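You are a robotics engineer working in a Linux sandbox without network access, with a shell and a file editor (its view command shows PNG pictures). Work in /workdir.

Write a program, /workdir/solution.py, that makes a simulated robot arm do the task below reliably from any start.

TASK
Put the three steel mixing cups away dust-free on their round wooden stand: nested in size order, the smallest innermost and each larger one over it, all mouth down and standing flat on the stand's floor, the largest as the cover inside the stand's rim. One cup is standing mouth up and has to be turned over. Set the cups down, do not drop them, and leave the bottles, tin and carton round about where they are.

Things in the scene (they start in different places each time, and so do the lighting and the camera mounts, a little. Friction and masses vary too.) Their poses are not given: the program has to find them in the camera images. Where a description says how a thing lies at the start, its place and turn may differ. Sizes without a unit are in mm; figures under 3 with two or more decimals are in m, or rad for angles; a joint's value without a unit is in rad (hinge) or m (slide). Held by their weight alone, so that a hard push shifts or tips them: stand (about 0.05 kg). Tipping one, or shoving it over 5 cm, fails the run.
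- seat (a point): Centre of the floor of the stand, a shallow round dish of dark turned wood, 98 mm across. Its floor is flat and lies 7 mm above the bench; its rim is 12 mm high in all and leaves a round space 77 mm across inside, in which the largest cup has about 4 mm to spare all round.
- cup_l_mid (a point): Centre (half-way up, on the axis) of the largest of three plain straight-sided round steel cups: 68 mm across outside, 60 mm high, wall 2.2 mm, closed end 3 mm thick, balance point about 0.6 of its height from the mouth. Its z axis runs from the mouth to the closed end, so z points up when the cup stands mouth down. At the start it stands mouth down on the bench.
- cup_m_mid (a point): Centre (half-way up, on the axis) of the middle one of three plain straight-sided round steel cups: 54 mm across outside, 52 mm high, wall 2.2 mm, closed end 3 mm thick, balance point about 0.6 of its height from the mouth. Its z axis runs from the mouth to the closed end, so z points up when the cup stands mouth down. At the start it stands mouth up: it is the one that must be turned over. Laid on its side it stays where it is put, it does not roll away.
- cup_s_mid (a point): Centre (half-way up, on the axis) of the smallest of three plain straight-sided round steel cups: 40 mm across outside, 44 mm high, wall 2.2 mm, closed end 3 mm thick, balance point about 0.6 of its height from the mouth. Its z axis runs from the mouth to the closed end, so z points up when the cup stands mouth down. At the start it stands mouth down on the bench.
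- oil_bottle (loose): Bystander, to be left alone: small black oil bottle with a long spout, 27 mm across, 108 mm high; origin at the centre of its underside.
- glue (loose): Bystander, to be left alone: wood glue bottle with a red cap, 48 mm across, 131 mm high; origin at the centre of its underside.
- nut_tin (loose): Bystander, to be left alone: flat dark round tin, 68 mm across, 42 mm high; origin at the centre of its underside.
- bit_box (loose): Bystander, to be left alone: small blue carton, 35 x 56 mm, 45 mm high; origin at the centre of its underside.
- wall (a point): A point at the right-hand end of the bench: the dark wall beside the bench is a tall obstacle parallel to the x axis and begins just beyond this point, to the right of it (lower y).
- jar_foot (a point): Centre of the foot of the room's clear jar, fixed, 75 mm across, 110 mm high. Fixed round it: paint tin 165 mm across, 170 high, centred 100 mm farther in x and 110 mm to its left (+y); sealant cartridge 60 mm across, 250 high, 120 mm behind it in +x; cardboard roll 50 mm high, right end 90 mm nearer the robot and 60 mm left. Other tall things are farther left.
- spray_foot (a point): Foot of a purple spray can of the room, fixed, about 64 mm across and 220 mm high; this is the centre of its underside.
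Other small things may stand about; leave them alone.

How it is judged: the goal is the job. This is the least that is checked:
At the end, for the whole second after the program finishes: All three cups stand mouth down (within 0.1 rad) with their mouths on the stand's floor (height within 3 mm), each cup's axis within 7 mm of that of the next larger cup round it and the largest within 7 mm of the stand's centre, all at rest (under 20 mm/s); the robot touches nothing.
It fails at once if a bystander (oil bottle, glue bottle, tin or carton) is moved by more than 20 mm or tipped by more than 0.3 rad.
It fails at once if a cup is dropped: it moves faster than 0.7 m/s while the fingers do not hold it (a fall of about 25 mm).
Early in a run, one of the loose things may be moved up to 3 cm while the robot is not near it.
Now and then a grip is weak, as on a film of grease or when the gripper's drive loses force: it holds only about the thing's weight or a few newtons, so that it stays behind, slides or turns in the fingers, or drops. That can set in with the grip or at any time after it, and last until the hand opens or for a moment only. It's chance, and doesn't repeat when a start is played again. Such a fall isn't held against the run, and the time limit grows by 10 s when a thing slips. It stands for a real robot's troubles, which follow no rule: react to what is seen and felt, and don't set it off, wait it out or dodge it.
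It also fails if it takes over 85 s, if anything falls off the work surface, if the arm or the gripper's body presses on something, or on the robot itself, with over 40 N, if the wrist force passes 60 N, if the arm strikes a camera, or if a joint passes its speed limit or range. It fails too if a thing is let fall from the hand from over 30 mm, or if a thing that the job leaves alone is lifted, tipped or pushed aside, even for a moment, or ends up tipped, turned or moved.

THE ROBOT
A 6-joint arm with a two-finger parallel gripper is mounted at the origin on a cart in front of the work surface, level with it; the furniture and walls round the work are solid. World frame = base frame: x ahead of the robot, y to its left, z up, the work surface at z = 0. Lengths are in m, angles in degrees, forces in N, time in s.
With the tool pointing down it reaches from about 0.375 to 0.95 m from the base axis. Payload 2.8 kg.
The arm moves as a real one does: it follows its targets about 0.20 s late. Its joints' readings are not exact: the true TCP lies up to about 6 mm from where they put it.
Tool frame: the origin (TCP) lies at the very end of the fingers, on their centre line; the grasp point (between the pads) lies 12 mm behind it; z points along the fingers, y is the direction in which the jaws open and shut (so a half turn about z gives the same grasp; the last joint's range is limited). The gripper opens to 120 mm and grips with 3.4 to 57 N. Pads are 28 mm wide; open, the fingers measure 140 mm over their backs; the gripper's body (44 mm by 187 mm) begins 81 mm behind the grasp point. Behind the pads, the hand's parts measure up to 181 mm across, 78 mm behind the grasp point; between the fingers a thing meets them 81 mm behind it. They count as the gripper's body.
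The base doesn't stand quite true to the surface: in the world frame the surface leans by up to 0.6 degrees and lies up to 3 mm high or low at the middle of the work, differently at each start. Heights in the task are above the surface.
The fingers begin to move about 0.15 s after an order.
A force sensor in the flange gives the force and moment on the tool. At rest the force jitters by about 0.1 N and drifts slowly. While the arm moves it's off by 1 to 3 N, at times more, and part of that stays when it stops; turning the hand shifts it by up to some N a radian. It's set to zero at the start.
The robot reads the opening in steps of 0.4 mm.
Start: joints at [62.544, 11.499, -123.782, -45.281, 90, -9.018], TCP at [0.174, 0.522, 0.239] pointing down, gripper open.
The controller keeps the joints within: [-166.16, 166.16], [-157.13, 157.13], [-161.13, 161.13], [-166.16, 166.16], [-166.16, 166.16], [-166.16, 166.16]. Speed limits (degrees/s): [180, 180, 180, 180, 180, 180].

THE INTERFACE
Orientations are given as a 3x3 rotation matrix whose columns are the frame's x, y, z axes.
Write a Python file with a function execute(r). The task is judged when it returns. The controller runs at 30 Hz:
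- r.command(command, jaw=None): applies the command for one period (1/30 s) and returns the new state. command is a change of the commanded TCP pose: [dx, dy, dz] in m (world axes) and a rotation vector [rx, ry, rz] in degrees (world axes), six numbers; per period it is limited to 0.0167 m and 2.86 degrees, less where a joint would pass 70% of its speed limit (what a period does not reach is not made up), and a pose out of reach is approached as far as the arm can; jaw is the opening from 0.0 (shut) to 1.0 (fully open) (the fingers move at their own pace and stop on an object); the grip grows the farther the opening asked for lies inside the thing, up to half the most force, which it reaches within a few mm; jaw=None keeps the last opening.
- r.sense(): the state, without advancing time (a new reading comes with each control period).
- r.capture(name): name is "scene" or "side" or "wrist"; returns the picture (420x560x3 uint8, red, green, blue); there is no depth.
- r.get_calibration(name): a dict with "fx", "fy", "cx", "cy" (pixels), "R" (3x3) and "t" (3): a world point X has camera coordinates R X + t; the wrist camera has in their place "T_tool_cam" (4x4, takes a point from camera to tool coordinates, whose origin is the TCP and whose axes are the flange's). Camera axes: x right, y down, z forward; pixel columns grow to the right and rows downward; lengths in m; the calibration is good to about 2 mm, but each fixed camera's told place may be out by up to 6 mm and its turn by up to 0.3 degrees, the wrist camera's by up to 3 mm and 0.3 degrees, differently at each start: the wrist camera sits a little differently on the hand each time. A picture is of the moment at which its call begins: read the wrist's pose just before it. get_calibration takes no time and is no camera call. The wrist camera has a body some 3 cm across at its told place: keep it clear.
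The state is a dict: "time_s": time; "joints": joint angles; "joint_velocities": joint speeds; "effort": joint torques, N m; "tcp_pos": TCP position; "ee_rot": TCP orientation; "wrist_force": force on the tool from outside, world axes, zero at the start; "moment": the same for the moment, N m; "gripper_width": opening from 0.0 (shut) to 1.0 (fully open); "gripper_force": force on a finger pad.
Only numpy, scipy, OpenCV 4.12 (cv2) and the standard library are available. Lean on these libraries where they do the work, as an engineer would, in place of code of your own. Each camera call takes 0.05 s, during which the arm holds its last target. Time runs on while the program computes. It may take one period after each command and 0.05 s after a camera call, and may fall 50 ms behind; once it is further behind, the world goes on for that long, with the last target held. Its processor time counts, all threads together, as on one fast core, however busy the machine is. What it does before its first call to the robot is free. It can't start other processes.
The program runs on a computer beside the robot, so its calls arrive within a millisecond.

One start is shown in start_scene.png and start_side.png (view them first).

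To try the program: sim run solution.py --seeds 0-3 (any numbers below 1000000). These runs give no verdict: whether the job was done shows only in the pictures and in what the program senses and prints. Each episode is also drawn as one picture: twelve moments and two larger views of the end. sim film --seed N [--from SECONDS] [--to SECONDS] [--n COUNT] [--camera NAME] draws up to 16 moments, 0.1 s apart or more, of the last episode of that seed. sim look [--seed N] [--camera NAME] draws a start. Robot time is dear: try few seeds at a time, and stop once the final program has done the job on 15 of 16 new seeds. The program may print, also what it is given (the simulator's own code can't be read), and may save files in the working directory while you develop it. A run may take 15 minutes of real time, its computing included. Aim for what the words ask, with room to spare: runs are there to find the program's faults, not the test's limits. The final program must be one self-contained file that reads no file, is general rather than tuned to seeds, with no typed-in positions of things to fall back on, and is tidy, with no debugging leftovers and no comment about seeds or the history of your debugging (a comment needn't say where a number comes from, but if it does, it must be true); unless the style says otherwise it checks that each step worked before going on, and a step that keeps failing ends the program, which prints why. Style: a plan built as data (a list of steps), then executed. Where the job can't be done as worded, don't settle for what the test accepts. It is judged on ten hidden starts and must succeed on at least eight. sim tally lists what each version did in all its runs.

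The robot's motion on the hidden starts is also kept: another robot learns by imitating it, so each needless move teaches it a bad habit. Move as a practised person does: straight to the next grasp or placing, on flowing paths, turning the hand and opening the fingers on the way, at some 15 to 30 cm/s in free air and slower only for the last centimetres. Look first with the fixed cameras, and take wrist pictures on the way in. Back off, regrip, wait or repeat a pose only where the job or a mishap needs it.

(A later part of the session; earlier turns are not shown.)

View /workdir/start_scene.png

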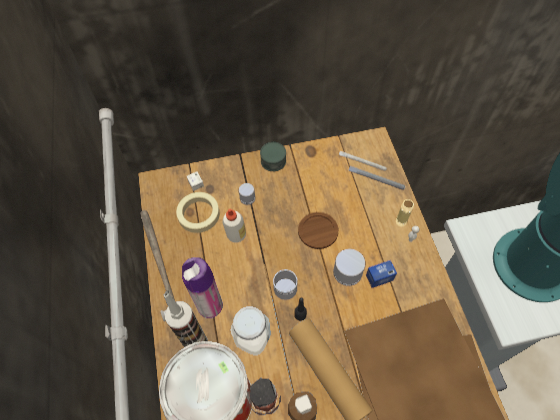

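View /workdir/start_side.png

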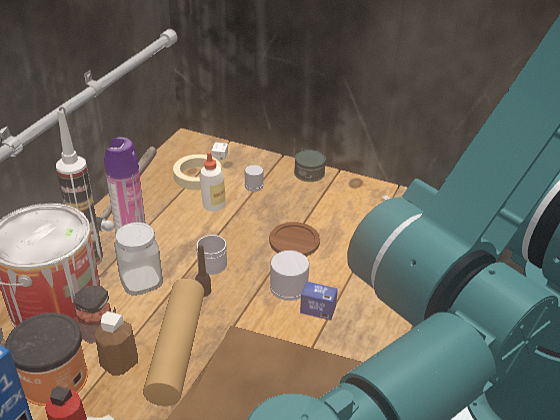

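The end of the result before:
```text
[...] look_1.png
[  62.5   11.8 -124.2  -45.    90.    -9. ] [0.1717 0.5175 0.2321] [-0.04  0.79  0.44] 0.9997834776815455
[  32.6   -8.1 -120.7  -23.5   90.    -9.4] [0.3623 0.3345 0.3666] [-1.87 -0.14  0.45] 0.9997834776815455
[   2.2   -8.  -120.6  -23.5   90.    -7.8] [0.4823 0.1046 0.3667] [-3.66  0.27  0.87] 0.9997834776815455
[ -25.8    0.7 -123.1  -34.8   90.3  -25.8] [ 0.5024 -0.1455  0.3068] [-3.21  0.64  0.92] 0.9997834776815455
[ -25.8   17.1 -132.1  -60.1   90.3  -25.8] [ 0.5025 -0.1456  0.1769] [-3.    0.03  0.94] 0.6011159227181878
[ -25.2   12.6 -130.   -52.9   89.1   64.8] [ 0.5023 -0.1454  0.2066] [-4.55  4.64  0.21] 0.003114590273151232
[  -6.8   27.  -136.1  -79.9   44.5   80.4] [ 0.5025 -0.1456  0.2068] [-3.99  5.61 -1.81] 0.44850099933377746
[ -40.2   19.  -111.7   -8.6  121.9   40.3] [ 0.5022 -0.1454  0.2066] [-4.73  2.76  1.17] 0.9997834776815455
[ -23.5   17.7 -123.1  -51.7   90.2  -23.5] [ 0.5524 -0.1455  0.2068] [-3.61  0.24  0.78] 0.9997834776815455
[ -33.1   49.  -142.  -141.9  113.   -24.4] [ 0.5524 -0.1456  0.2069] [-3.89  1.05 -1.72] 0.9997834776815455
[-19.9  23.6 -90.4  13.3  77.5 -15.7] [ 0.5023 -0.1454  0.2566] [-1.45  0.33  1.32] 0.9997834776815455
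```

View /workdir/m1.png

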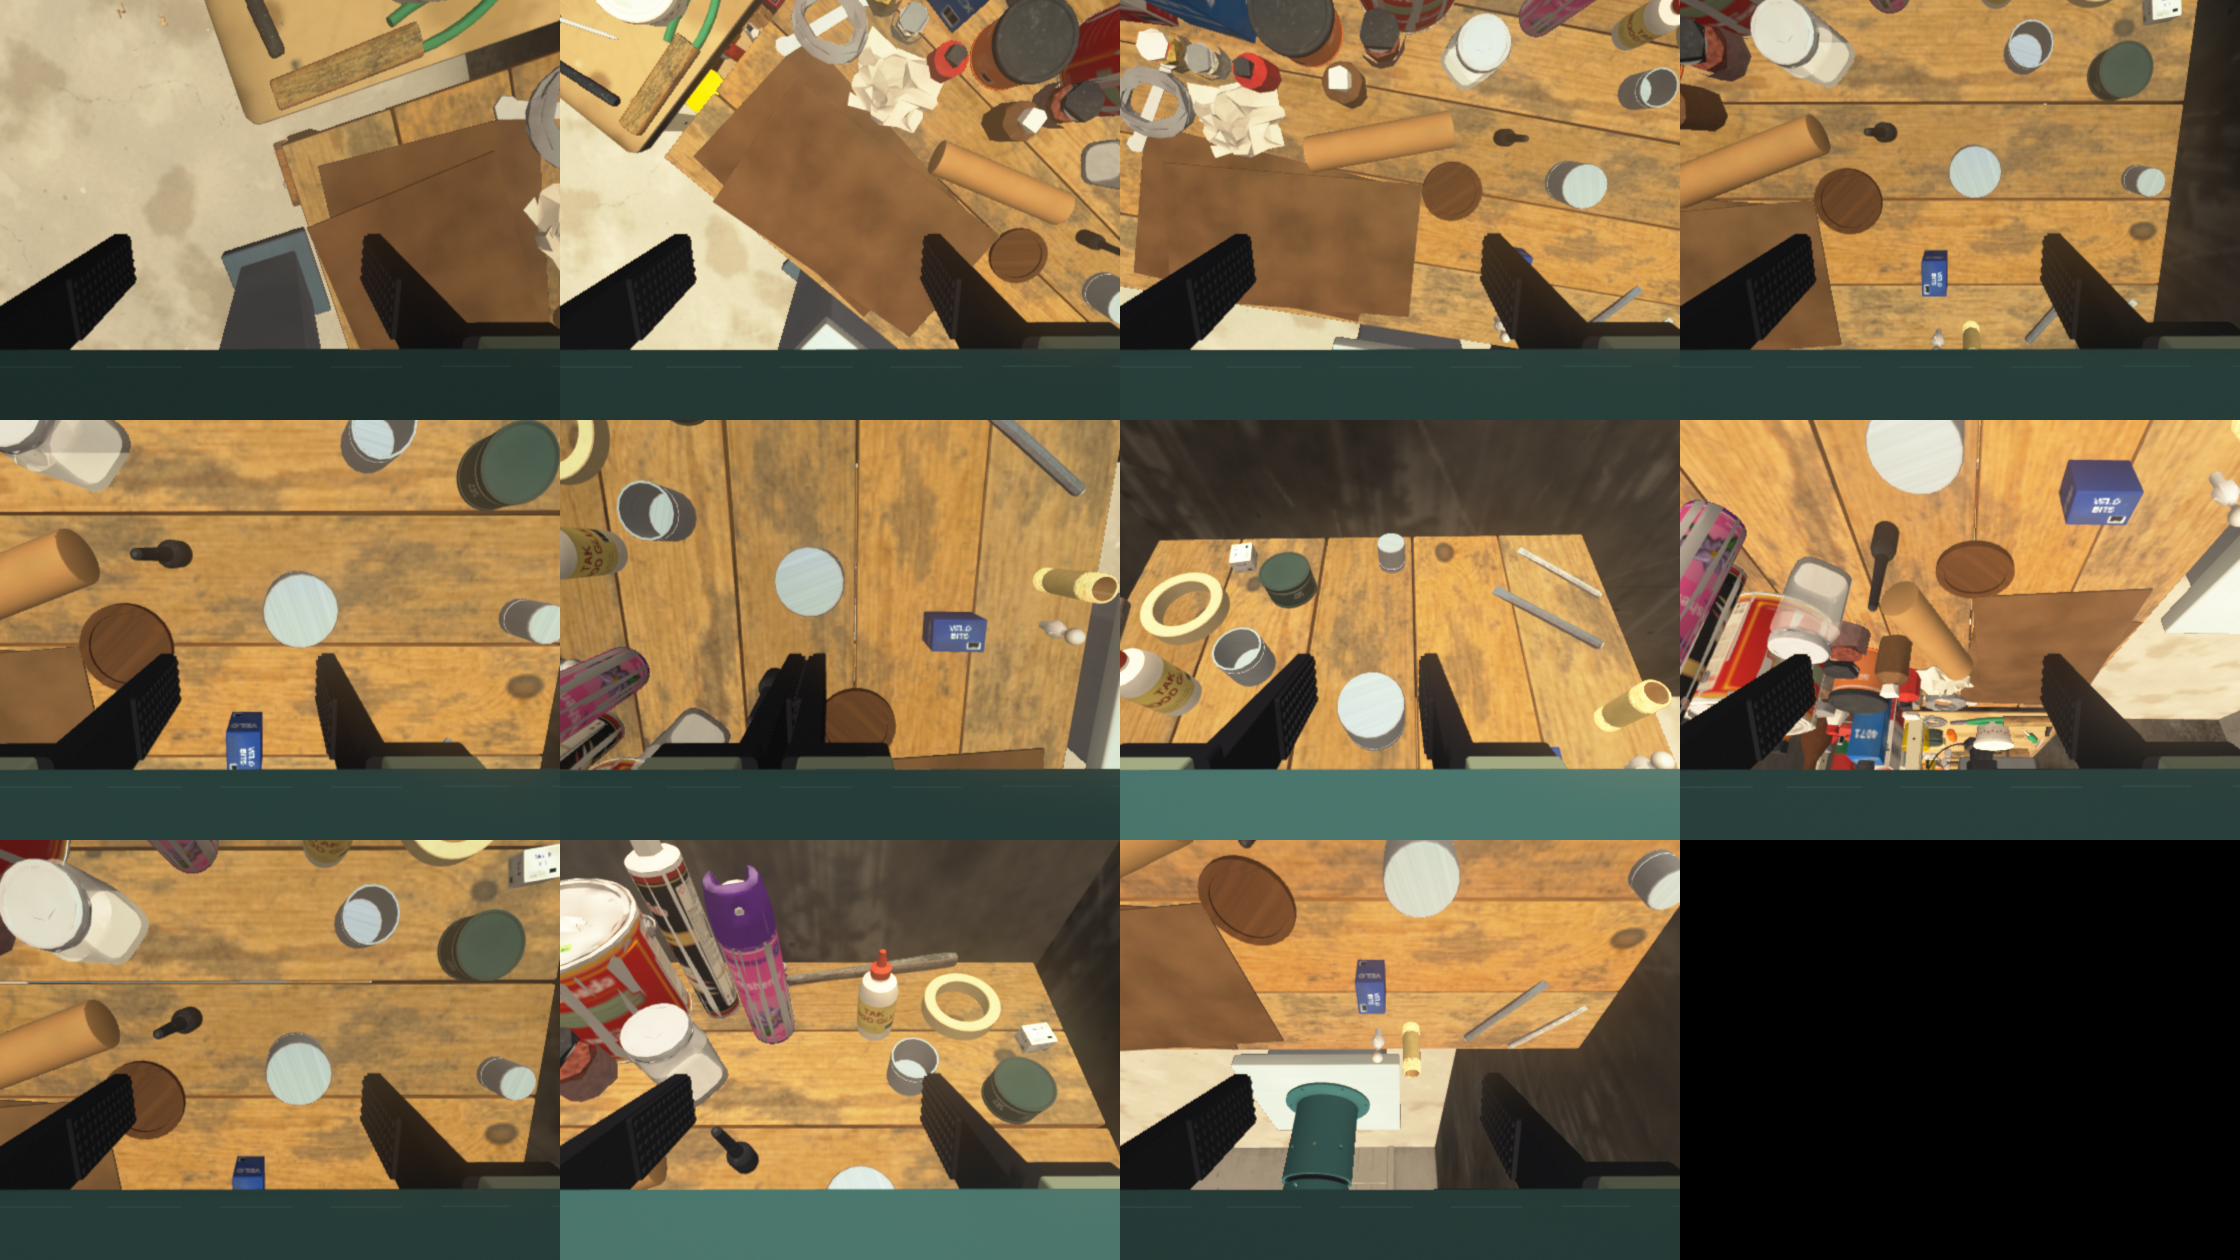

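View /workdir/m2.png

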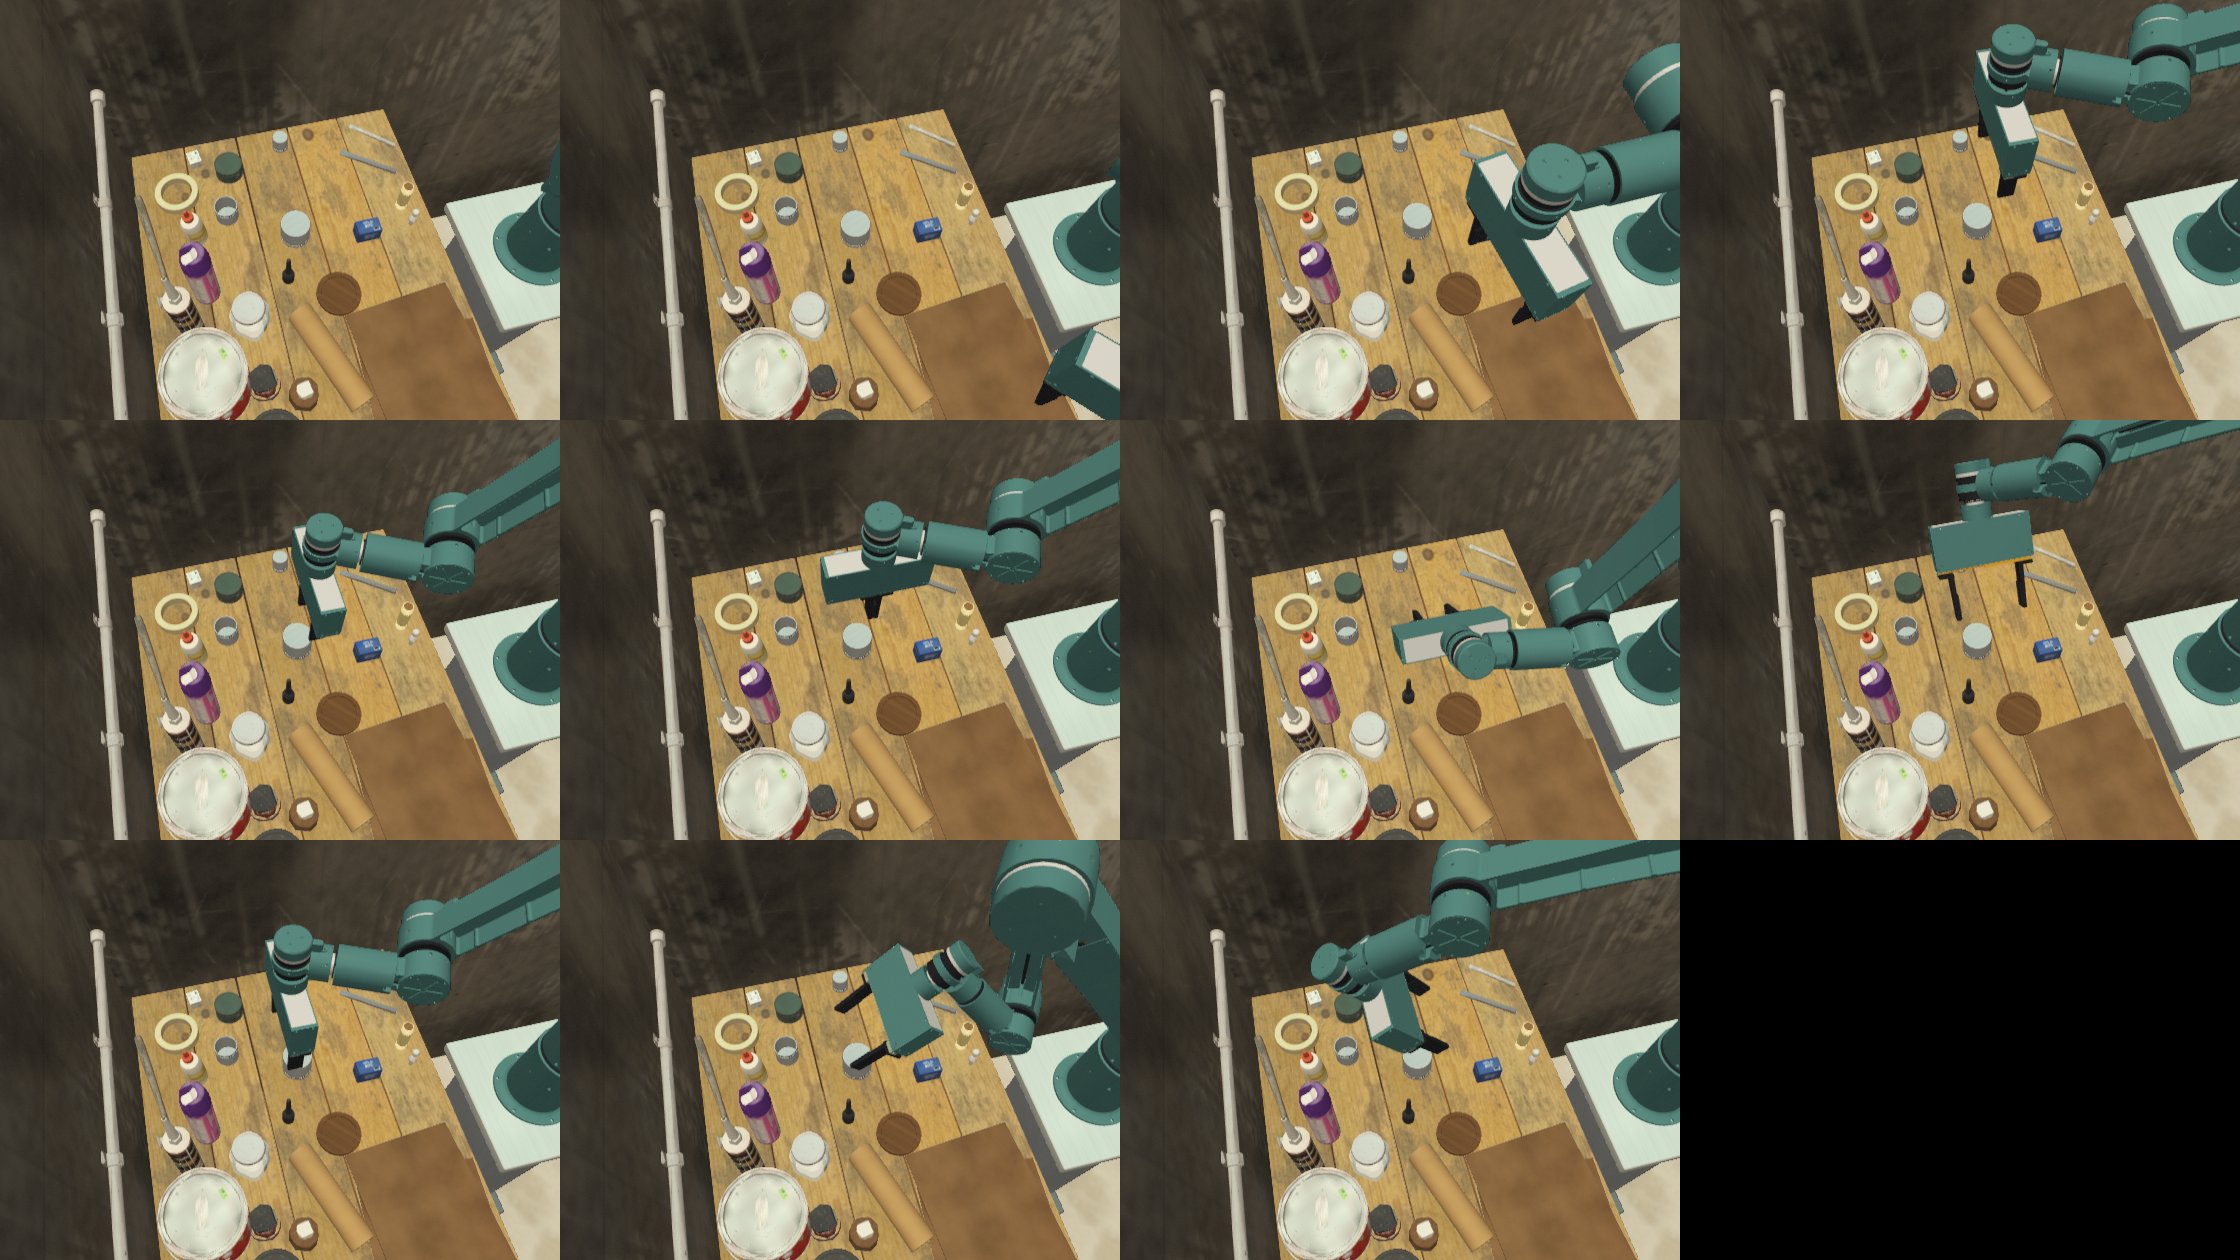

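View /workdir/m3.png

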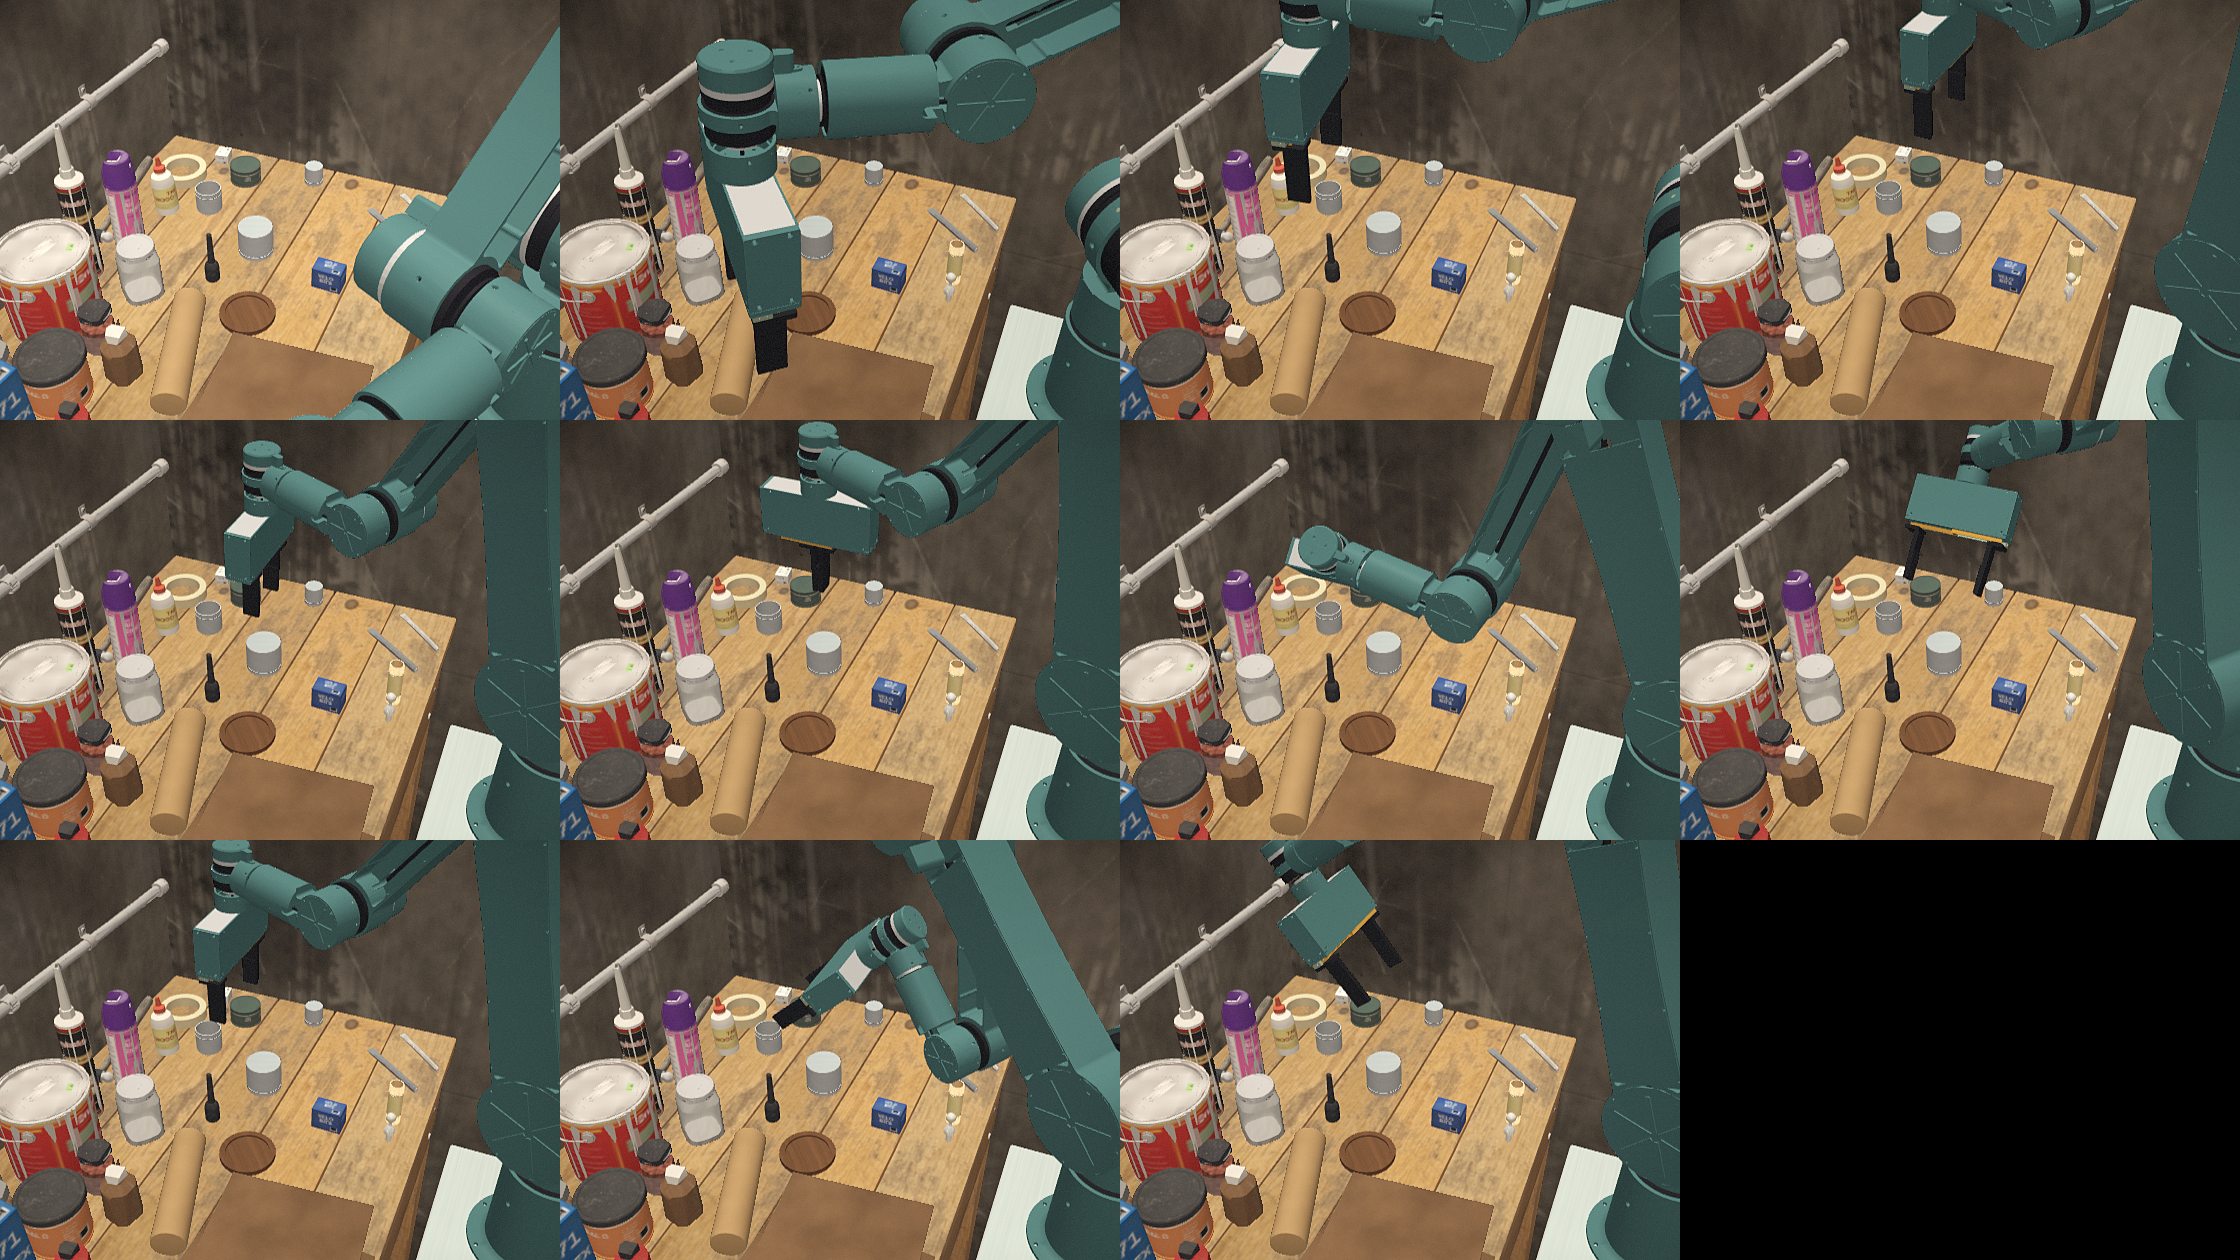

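```bash
cd /workdir; cat > kin.py <<'E'
import pickle,numpy as np
from scipy.optimize import least_squares
from scipy.spatial.transform import Rotation as Ro
np.set_printoptions(precision=4,suppress=True,linewidth=170)
log,D=pickle.load(open('data/k.pkl','rb'))
Q=np.radians([l[2]['joints'] for l in log]);P=np.array([l[2]['tcp_pos'] for l in log]);R=np.array([l[2]['ee_rot'] for l in log])
def fk(q,x):
    d1,a2,a3,d4,d5,d6,a1=x
    er=np.stack([np.cos(q[:,0]),np.sin(q[:,0]),0*q[:,0]],1);et=np.stack([-er[:,1],er[:,0],er[:,2]],1);ez=np.array([0,0,1.])
    u=lambda a:np.sin(a)[:,None]*er+np.cos(a)[:,None]*ez
    t2=q[:,1];t3=t2-q[:,2];t4=t3+q[:,3]
    z=np.sin(q[:,4])[:,None]*u(t4+np.pi/2)-np.cos(q[:,4])[:,None]*et
    return d1*ez+a1*er+a2*u(t2)+a3*u(t3)+d4*et+d5*u(t4)+d6*z,z,u(t4)
f=least_squares(lambda x:(fk(Q,x)[0]-P).ravel(),[.2,.4,.4,.08,.18,.2,0])
print(f.x,np.abs(f.fun).max())
p,z,w=fk(Q,f.x);print(np.abs(z-R[:,:,2]).max())
a=np.arctan2((R[:,:,1]*w).sum(1),(R[:,:,0]*w).sum(1));print(np.degrees(np.c_[a,Q[:,5]])[::60])
for i in range(0,330,3):
    c,Rc,s=log[i];print('%.2f'%s['time_s'],c,(s['tcp_pos']-c)*1e3,Ro.from_matrix(s['ee_rot']@Rc.T).as_rotvec(degrees=True).round(2),s['wrist_force'].round(2),round(s['gripper_width'],3),s['gripper_force'])
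E
python3 kin.py
```

```text
[0.3299 0.4193 0.369  0.0862 0.1999 0.2401 0.    ] 4.996003610813204e-16
6.661338147750939e-16
[[  9.0195  -9.0195]
 [  8.7125  -8.7125]
 [  9.2129  -9.2129]
 [ 10.5676 -10.5676]
 [ 25.7672 -25.7672]
 [ 21.5795 -21.5795]
 [-64.7142  64.7142]
 [-80.1975  80.1975]
 [-60.6926  60.6926]
 [-35.15    35.15  ]
 [ 23.5287 -23.5287]
 [ 24.5786 -24.5786]
 [ 22.3757 -22.3757]]
0.03 [0.1716 0.5173 0.2318] [-0.0889 -0.2171 -0.2915] [-0.04  0.02  0.  ] [ 0.26 -0.27 -0.15] 1.0 0.0
0.13 [0.1716 0.5173 0.2318] [0.1671 0.3547 0.5069] [ 0.07 -0.03  0.  ] [-0.4   0.7   0.76] 1.0 0.0
0.23 [0.1716 0.5173 0.2318] [0.1512 0.2756 0.3736] [ 0.05 -0.03 -0.  ] [0.29 0.43 0.4 ] 1.0 0.0
0.33 [0.1716 0.5173 0.2318] [-0.0014 -0.0158 -0.0228] [-0. -0. -0.] [0.42 0.6  0.21] 1.0 0.0
0.43 [0.1716 0.5173 0.2318] [0.1847 0.3465 0.5066] [ 0.07 -0.03  0.  ] [-0.09  1.22  0.66] 1.0 0.0
0.53 [0.1716 0.5173 0.2318] [0.0883 0.1393 0.2005] [ 0.03 -0.01  0.  ] [-0.22  0.97  0.58] 1.0 0.0
0.63 [0.1716 0.5173 0.2318] [0.0715 0.1362 0.191 ] [ 0.02 -0.01  0.  ] [0.54 0.59 0.23] 1.0 0.0
0.73 [0.1716 0.5173 0.2318] [0.1318 0.2663 0.3781] [ 0.05 -0.03  0.  ] [-0.06  0.56  0.25] 1.0 0.0
0.83 [0.1716 0.5173 0.2318] [0.0541 0.1237 0.1747] [ 0.02 -0.01  0.  ] [-0.06  0.73  0.23] 1.0 0.0
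1.08 [0.1718 0.517  0.232 ] [-0.1537  0.493   0.1244] [ 0.04 -0.02  0.04] [-0.08  0.7   0.72] 1.0 0.0
1.18 [0.1758 0.5131 0.2346] [-4.0943  4.37   -2.578 ] [ 0.02 -0.01  0.66] [0.1  0.93 0.77] 1.0 0.0
1.28 [0.1838 0.5051 0.2401] [-11.4687  11.8388  -7.4922] [0.03 0.02 1.83] [-0.48  1.05 -0.42] 1.0 0.0
1.38 [0.1953 0.4937 0.248 ] [-16.3113  21.8223  -7.7091] [ 0.56 -0.27  2.93] [0.6  1.7  0.97] 1.0 0.0
1.48 [0.2097 0.4794 0.2577] [-21.1251  28.635   -9.4418] [ 0.72 -0.39  3.77] [0.21 1.04 1.23] 1.0 0.0
1.58 [0.2261 0.4631 0.2689] [-25.7183  32.901  -12.4714] [ 0.68 -0.39  4.47] [-0.64  1.53 -0.97] 1.0 0.0
1.68 [0.244  0.4453 0.281 ] [-29.1011  36.7146 -14.5611] [ 0.69 -0.43  5.04] [-1.04  0.74 -0.1 ] 1.0 0.0
1.78 [0.2626 0.4268 0.2937] [-31.4241  39.2784 -16.0448] [ 0.68 -0.46  5.42] [-1.29  1.16  0.65] 1.0 0.0
1.88 [0.2814 0.4081 0.3065] [-32.4785  40.5512 -16.6847] [ 0.67 -0.51  5.6 ] [-0.91  1.32  1.72] 1.0 0.0
1.98 [0.2996 0.39   0.3189] [-33.2438  39.4385 -18.0329] [ 0.54 -0.46  5.52] [-0.91  0.18  1.05] 1.0 0.0
2.08 [0.3166 0.3731 0.3305] [-33.7182  36.2436 -20.1955] [ 0.27 -0.23  5.2 ] [-0.33  1.51 -0.68] 1.0 0.0
2.18 [0.3317 0.3581 0.3408] [-30.8851  33.9118 -17.9931] [ 0.31 -0.33  4.72] [-0.35  0.85  0.1 ] 1.0 0.0
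2.28 [0.3443 0.3457 0.3493] [-26.9335  29.9865 -15.2442] [ 0.31 -0.38  4.08] [-0.4   0.62  1.03] 1.0 0.0
2.38 [0.3535 0.3364 0.3556] [-21.7427  24.6952 -11.6383] [ 0.31 -0.43  3.25] [-0.81  0.81  0.49] 1.0 0.0
2.48 [0.3589 0.3311 0.3593] [-15.2443  18.0638  -7.1454] [ 0.32 -0.48  2.2 ] [-0.7   0.1   0.27] 1.0 0.0
2.58 [0.36 0.33 0.36] [-7.3523 10.7519 -1.4418] [ 0.35 -0.56  1.07] [-0.76  0.4   0.15] 1.0 0.0
2.68 [0.36 0.33 0.36] [-1.6294  6.65    3.2374] [ 0.44 -0.71  0.37] [-1.03 -0.59  0.7 ] 1.0 0.0
2.78 [0.36 0.33 0.36] [0.3942 5.0254 4.7131] [ 0.44 -0.69  0.12] [-1.56  0.62  0.49] 1.0 0.0
2.88 [0.36 0.33 0.36] [1.2085 4.6195 5.4294] [ 0.45 -0.71  0.05] [-2.04  0.24  0.39] 1.0 0.0
2.98 [0.36 0.33 0.36] [1.6731 4.5461 5.9492] [ 0.47 -0.74  0.03] [-2.24  0.23  0.16] 1.0 0.0
3.08 [0.36 0.33 0.36] [1.9337 4.5172 6.2504] [ 0.48 -0.76  0.02] [-1.68  0.05  0.45] 1.0 0.0
3.18 [0.36 0.33 0.36] [2.0947 4.5276 6.45  ] [ 0.5  -0.77  0.01] [-1.66  0.58  0.33] 1.0 0.0
3.28 [0.36 0.33 0.36] [2.2187 4.4863 6.5611] [ 0.5  -0.78  0.  ] [-1.53  0.4   0.23] 1.0 0.0
3.53 [0.3602 0.3297 0.36  ] [2.1581 4.8109 6.6983] [ 0.51 -0.8   0.05] [-1.76  0.5   0.34] 1.0 0.0
3.63 [0.3627 0.3249 0.36  ] [-0.2386  9.4498  6.7074] [ 0.51 -0.79  0.69] [-1.52  0.51 -0.09] 1.0 0.0
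3.73 [0.3678 0.315  0.36  ] [-3.9019 17.5657  7.3874] [ 0.55 -0.87  1.79] [-1.57  0.85 -0.45] 1.0 0.0
3.83 [0.3751 0.301  0.36  ] [-7.0549 26.3922  9.3161] [ 0.62 -1.04  2.96] [-2.13  0.62 -0.18] 1.0 0.0
3.93 [0.3843 0.2835 0.36  ] [-9.9649 34.002  10.6618] [ 0.66 -1.21  4.01] [-2.26  1.03 -0.21] 1.0 0.0
4.03 [0.3947 0.2634 0.36  ] [-13.956   39.2761   8.8873] [ 0.51 -1.03  4.89] [-2.02  1.92 -0.67] 1.0 0.0
4.13 [0.4061 0.2416 0.36  ] [-15.987   43.9136   9.2807] [ 0.48 -1.11  5.54] [-1.67  0.67  0.57] 1.0 0.0
4.23 [0.418  0.2188 0.36  ] [-17.4545  46.9097   9.3097] [ 0.43 -1.14  5.96] [-1.58 -0.28 -0.23] 1.0 0.0
4.33 [0.43   0.1959 0.36  ] [-18.1118  48.311    9.3707] [ 0.36 -1.17  6.16] [-2.45 -0.21  1.07] 1.0 0.0
4.43 [0.4416 0.1737 0.36  ] [-17.9545  48.1383   9.4263] [ 0.3  -1.19  6.14] [-2.09  0.24  0.53] 1.0 0.0
4.53 [0.4524 0.1529 0.36  ] [-17.6446  46.1635   9.3742] [ 0.23 -1.2   5.89] [-1.96  0.39  0.75] 1.0 0.0
4.63 [0.462  0.1345 0.36  ] [-17.7452  42.4365   9.3941] [ 0.17 -1.21  5.43] [-1.08  0.35  0.55] 1.0 0.0
4.73 [0.47   0.1192 0.36  ] [-17.2316  37.2692   7.804 ] [ 0.1  -1.    4.75] [-2.11  0.17  0.81] 1.0 0.0
4.83 [0.4759 0.1079 0.36  ] [-14.2991  30.7779   7.7157] [ 0.06 -0.94  3.84] [-2.68  0.17  1.03] 1.0 0.0
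4.93 [0.4793 0.1013 0.36  ] [-10.6492  22.6817   7.2753] [ 0.03 -0.83  2.71] [-3.31  0.03  0.32] 1.0 0.0
5.03 [0.48 0.1  0.36] [-5.533  13.5092  6.79  ] [ 0.02 -0.74  1.38] [-3.32 -0.27  1.11] 1.0 0.0
5.13 [0.48 0.1  0.36] [-1.3491  7.9     6.6834] [ 0.02 -0.81  0.55] [-2.15  0.4   0.86] 1.0 0.0
5.23 [0.48 0.1  0.36] [0.4762 5.8277 6.5364] [ 0.03 -0.84  0.23] [-2.97  1.6   0.54] 1.0 0.0
5.33 [0.48 0.1  0.36] [1.3113 5.1877 6.5313] [ 0.03 -0.87  0.12] [-3.54  1.1   0.39] 1.0 0.0
5.43 [0.48 0.1  0.36] [1.7536 4.9603 6.5978] [ 0.03 -0.9   0.07] [-3.24  0.14  0.74] 1.0 0.0
5.53 [0.48 0.1  0.36] [1.9968 4.8194 6.627 ] [ 0.03 -0.91  0.04] [-3.14  0.45  1.05] 1.0 0.0
5.63 [0.48 0.1  0.36] [2.1419 4.743  6.6585] [ 0.03 -0.92  0.03] [-3.42  0.52  0.77] 1.0 0.0
5.73 [0.48 0.1  0.36] [2.2379 4.6621 6.6951] [ 0.03 -0.93  0.01] [-3.71  0.47  0.88] 1.0 0.0
5.98 [0.48   0.0996 0.3599] [2.2914 4.9602 6.8031] [ 0.04 -0.94  0.02] [-4.11  0.25  0.85] 1.0 0.0
6.08 [0.4804 0.0944 0.3587] [ 1.9438 10.0118  8.059 ] [ 0.04 -0.95  0.21] [-3.53  0.42  1.05] 1.0 0.0
6.18 [0.4813 0.0837 0.3561] [ 1.9481 18.5533 10.9803] [ 0.04 -1.05  0.38] [-3.69  0.85  0.21] 1.0 0.0
6.28 [0.4825 0.0684 0.3524] [ 3.1361 27.3998 15.5648] [ 0.03 -1.32  0.82] [-3.56  1.44 -0.01] 1.0 0.0
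6.38 [0.484  0.0495 0.3479] [ 2.5231 35.1203 17.3626] [-0.   -1.32  1.18] [-3.51  1.3   0.98] 1.0 0.0
6.48 [0.4858 0.0277 0.3426] [ 0.76   41.4149 17.4645] [-0.04 -1.13  1.43] [-2.97  0.66 -0.17] 1.0 0.0
6.58 [0.4877 0.0039 0.3369] [ 0.6722 46.142  18.9073] [-0.1  -1.17  1.61] [-3.97  0.81  1.45] 1.0 0.0
6.68 [ 0.4897 -0.0208  0.331 ] [ 0.5085 49.2286 19.692 ] [-0.15 -1.16  1.73] [-4.36 -0.04  0.21] 1.0 0.0
6.78 [ 0.4917 -0.0457  0.325 ] [ 0.4317 50.6269 20.0571] [-0.21 -1.14  1.78] [-4.04  1.45  0.01] 1.0 0.0
6.88 [ 0.4936 -0.0699  0.3192] [ 0.4536 50.2704 20.0182] [-0.26 -1.12  1.76] [-2.88  0.98 -0.06] 1.0 0.0
6.98 [ 0.4954 -0.0925  0.3138] [ 0.5321 48.2174 19.5196] [-0.32 -1.09  1.68] [-3.63  0.23  0.41] 1.0 0.0
7.08 [ 0.497  -0.1125  0.309 ] [ 0.6693 44.4331 18.5599] [-0.36 -1.06  1.52] [-3.41  0.84  1.17] 1.0 0.0
7.18 [ 0.4983 -0.1291  0.305 ] [ 0.0081 39.2661 16.0422] [-0.35 -0.91  1.3 ] [-4.33  1.02 -0.4 ] 1.0 0.0
7.28 [ 0.4993 -0.1414  0.3021] [-1.2523 32.6863 12.1974] [-0.29 -0.67  1.  ] [-3.66 -0.62  0.1 ] 1.0 0.0
7.38 [ 0.4999 -0.1486  0.3003] [-1.8596 24.5204  8.4406] [-0.2  -0.47  0.67] [-4.5  -0.09 -0.34] 1.0 0.0
7.48 [ 0.5  -0.15  0.3 ] [ 0.2661 14.4101  7.6446] [-0.2  -0.71  0.3 ] [-3.29  0.69  1.37] 1.0 0.0
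7.58 [ 0.5  -0.15  0.3 ] [1.2242 8.2458 6.6716] [-0.18 -0.78  0.08] [-3.58  0.39  0.42] 1.0 0.0
7.68 [ 0.5  -0.15  0.3 ] [1.7762 5.9751 6.5582] [-0.17 -0.86  0.03] [-3.09  0.14  0.8 ] 1.0 0.0
7.78 [ 0.5  -0.15  0.3 ] [2.1302 5.2007 6.734 ] [-0.17 -0.91  0.03] [-3.23  0.42  0.99] 1.0 0.0
7.88 [ 0.5  -0.15  0.3 ] [2.2692 4.9245 6.7771] [-0.17 -0.93  0.03] [-3.25  0.62  0.81] 1.0 0.0
7.98 [ 0.5  -0.15  0.3 ] [2.3355 4.7569 6.8057] [-0.16 -0.94  0.02] [-3.07  0.27  0.97] 1.0 0.0
8.08 [ 0.5  -0.15  0.3 ] [2.3511 4.6585 6.7542] [-0.16 -0.94  0.02] [-3.07  0.48  1.18] 1.0 0.0
8.18 [ 0.5  -0.15  0.3 ] [2.349  4.5904 6.7325] [-0.15 -0.93  0.01] [-2.7   0.67  1.07] 1.0 0.0
8.43 [ 0.5    -0.15    0.2996] [2.3687 4.5086 7.145 ] [-0.15 -0.94 -0.  ] [-3.16  0.95  0.94] 1.0 0.0
8.53 [ 0.5    -0.15    0.2937] [ 2.4757  4.4505 13.0305] [-0.16 -0.95 -0.  ] [-3.83  0.73  1.  ] 1.0 0.0
8.63 [ 0.5    -0.15    0.2821] [ 4.4656  3.4774 24.6856] [-0.3  -1.25  0.  ] [-4.37  1.26  1.14] 0.888 0.0
8.73 [ 0.5    -0.15    0.2663] [ 6.3283  2.6256 35.7013] [-0.44 -1.54  0.  ] [-2.5   0.36  1.61] 0.673 0.0
8.83 [ 0.5    -0.15    0.2479] [ 4.8849  3.2923 40.0215] [-0.3  -1.24  0.  ] [-3.62  0.22  0.86] 0.607 0.0
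8.93 [ 0.5    -0.15    0.2285] [ 5.3799  3.0364 44.3256] [-0.32 -1.29 -0.  ] [-4.23  0.55 -0.33] 0.601 0.0
9.03 [ 0.5    -0.15    0.2096] [ 5.4522  3.0192 45.1445] [-0.3  -1.24  0.  ] [-3.38  0.71  0.53] 0.601 0.0
9.13 [ 0.5    -0.15    0.1928] [ 5.4603  2.9962 42.978 ] [-0.27 -1.19  0.  ] [-3.47  0.72  1.23] 0.601 0.0
9.23 [ 0.5    -0.15    0.1796] [ 5.4212  3.0023 37.8312] [-0.25 -1.15 -0.  ] [-2.89  0.63  0.67] 0.601 0.0
9.33 [ 0.5    -0.15    0.1717] [ 5.2386  3.087  29.6471] [-0.23 -1.09 -0.  ] [-3.5   0.25  0.54] 0.601 0.0
9.43 [ 0.5  -0.15  0.17] [ 4.9329  3.2035 18.8497] [-0.2  -1.03 -0.01] [-3.23  0.44  0.64] 0.601 0.0
9.53 [ 0.5  -0.15  0.17] [ 4.4472  3.4397 11.5995] [-0.18 -0.99 -0.01] [-4.19  0.86  0.19] 0.601 0.0
9.63 [ 0.5  -0.15  0.17] [3.951  3.6809 9.0532] [-0.2  -1.03 -0.  ] [-3.58  0.6   0.78] 0.601 0.0
9.73 [ 0.5  -0.15  0.17] [3.5913 3.8884 8.2543] [-0.21 -1.06 -0.  ] [-3.34  0.8   1.44] 0.601 0.0
9.83 [ 0.5  -0.15  0.17] [3.2077 4.0766 7.7736] [-0.2  -1.04 -0.  ] [-3.77  0.38  1.06] 0.601 0.0
9.93 [ 0.5  -0.15  0.17] [2.9213 4.2232 7.4276] [-0.19 -1.01 -0.  ] [-3.82  0.71  0.66] 0.601 0.0
10.03 [ 0.5  -0.15  0.17] [2.7172 4.3205 7.185 ] [-0.17 -0.99 -0.  ] [-3.72  0.26  0.52] 0.601 0.0
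10.13 [ 0.5  -0.15  0.17] [2.5843 4.3795 6.9958] [-0.17 -0.97 -0.  ] [-3.66  0.15  0.9 ] 0.601 0.0
10.38 [ 0.5  -0.15  0.17] [2.4412 4.4514 6.78  ] [-0.16 -0.95  0.07] [-3.12  0.06  0.79] 0.601 0.0
10.48 [ 0.5    -0.15    0.1704] [2.42   4.4622 6.4109] [-0.16 -0.94  1.15] [-3.27  0.21  1.03] 0.601 0.0
10.58 [ 0.5    -0.15    0.1711] [2.4157 4.4646 5.6617] [-0.18 -0.94  2.98] [-2.95  0.44  0.49] 0.486 0.0
10.68 [ 0.5    -0.15    0.1722] [2.4023 4.4558 4.5656] [-0.19 -0.94  4.83] [-3.74 -0.08  0.75] 0.265 0.0
10.78 [ 0.5    -0.15    0.1736] [2.4212 4.466  3.175 ] [-0.21 -0.93  6.66] [-2.9   1.44  0.8 ] 0.053 0.0
10.88 [ 0.5    -0.15    0.1753] [2.4143 4.4603 1.5256] [-0.22 -0.93  8.28] [-3.01  0.3   0.43] 0.006 0.0
10.98 [ 0.5    -0.15    0.1771] [ 1.8638  4.7315 -0.0913] [-0.18 -0.84  9.67] [-3.8   0.75  0.95] 0.003 0.0
11.08 [ 0.5    -0.15    0.1791] [ 1.3089  4.9874 -1.0101] [-0.16 -0.78 10.79] [-5.11  1.02  1.38] 0.003 0.0
11.18 [ 0.5    -0.15    0.1813] [ 0.326   4.9567 -2.012 ] [-0.19 -0.64 11.65] [-4.33  1.65  0.51] 0.003 0.0
11.28 [ 0.5    -0.15    0.1835] [-0.7804  5.0688 -3.0423] [-0.21 -0.47 12.26] [-4.01  1.4   0.38] 0.003 0.0
11.38 [ 0.5    -0.15    0.1857] [-1.3077  4.8902 -3.564 ] [-0.25 -0.35 12.59] [-4.13  2.41  0.94] 0.003 0.0
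11.48 [ 0.5   -0.15   0.188] [-1.2315  4.3931 -3.4328] [-0.33 -0.29 12.67] [-4.76  2.55 -0.19] 0.003 0.0
11.58 [ 0.5    -0.15    0.1902] [-1.3654  3.9977 -3.4473] [-0.38 -0.19 12.49] [-4.72  3.33  0.25] 0.003 0.0
11.68 [ 0.5    -0.15    0.1922] [-1.46    3.6175 -3.336 ] [-0.42 -0.09 12.05] [-5.58  2.29 -0.28] 0.003 0.0
```

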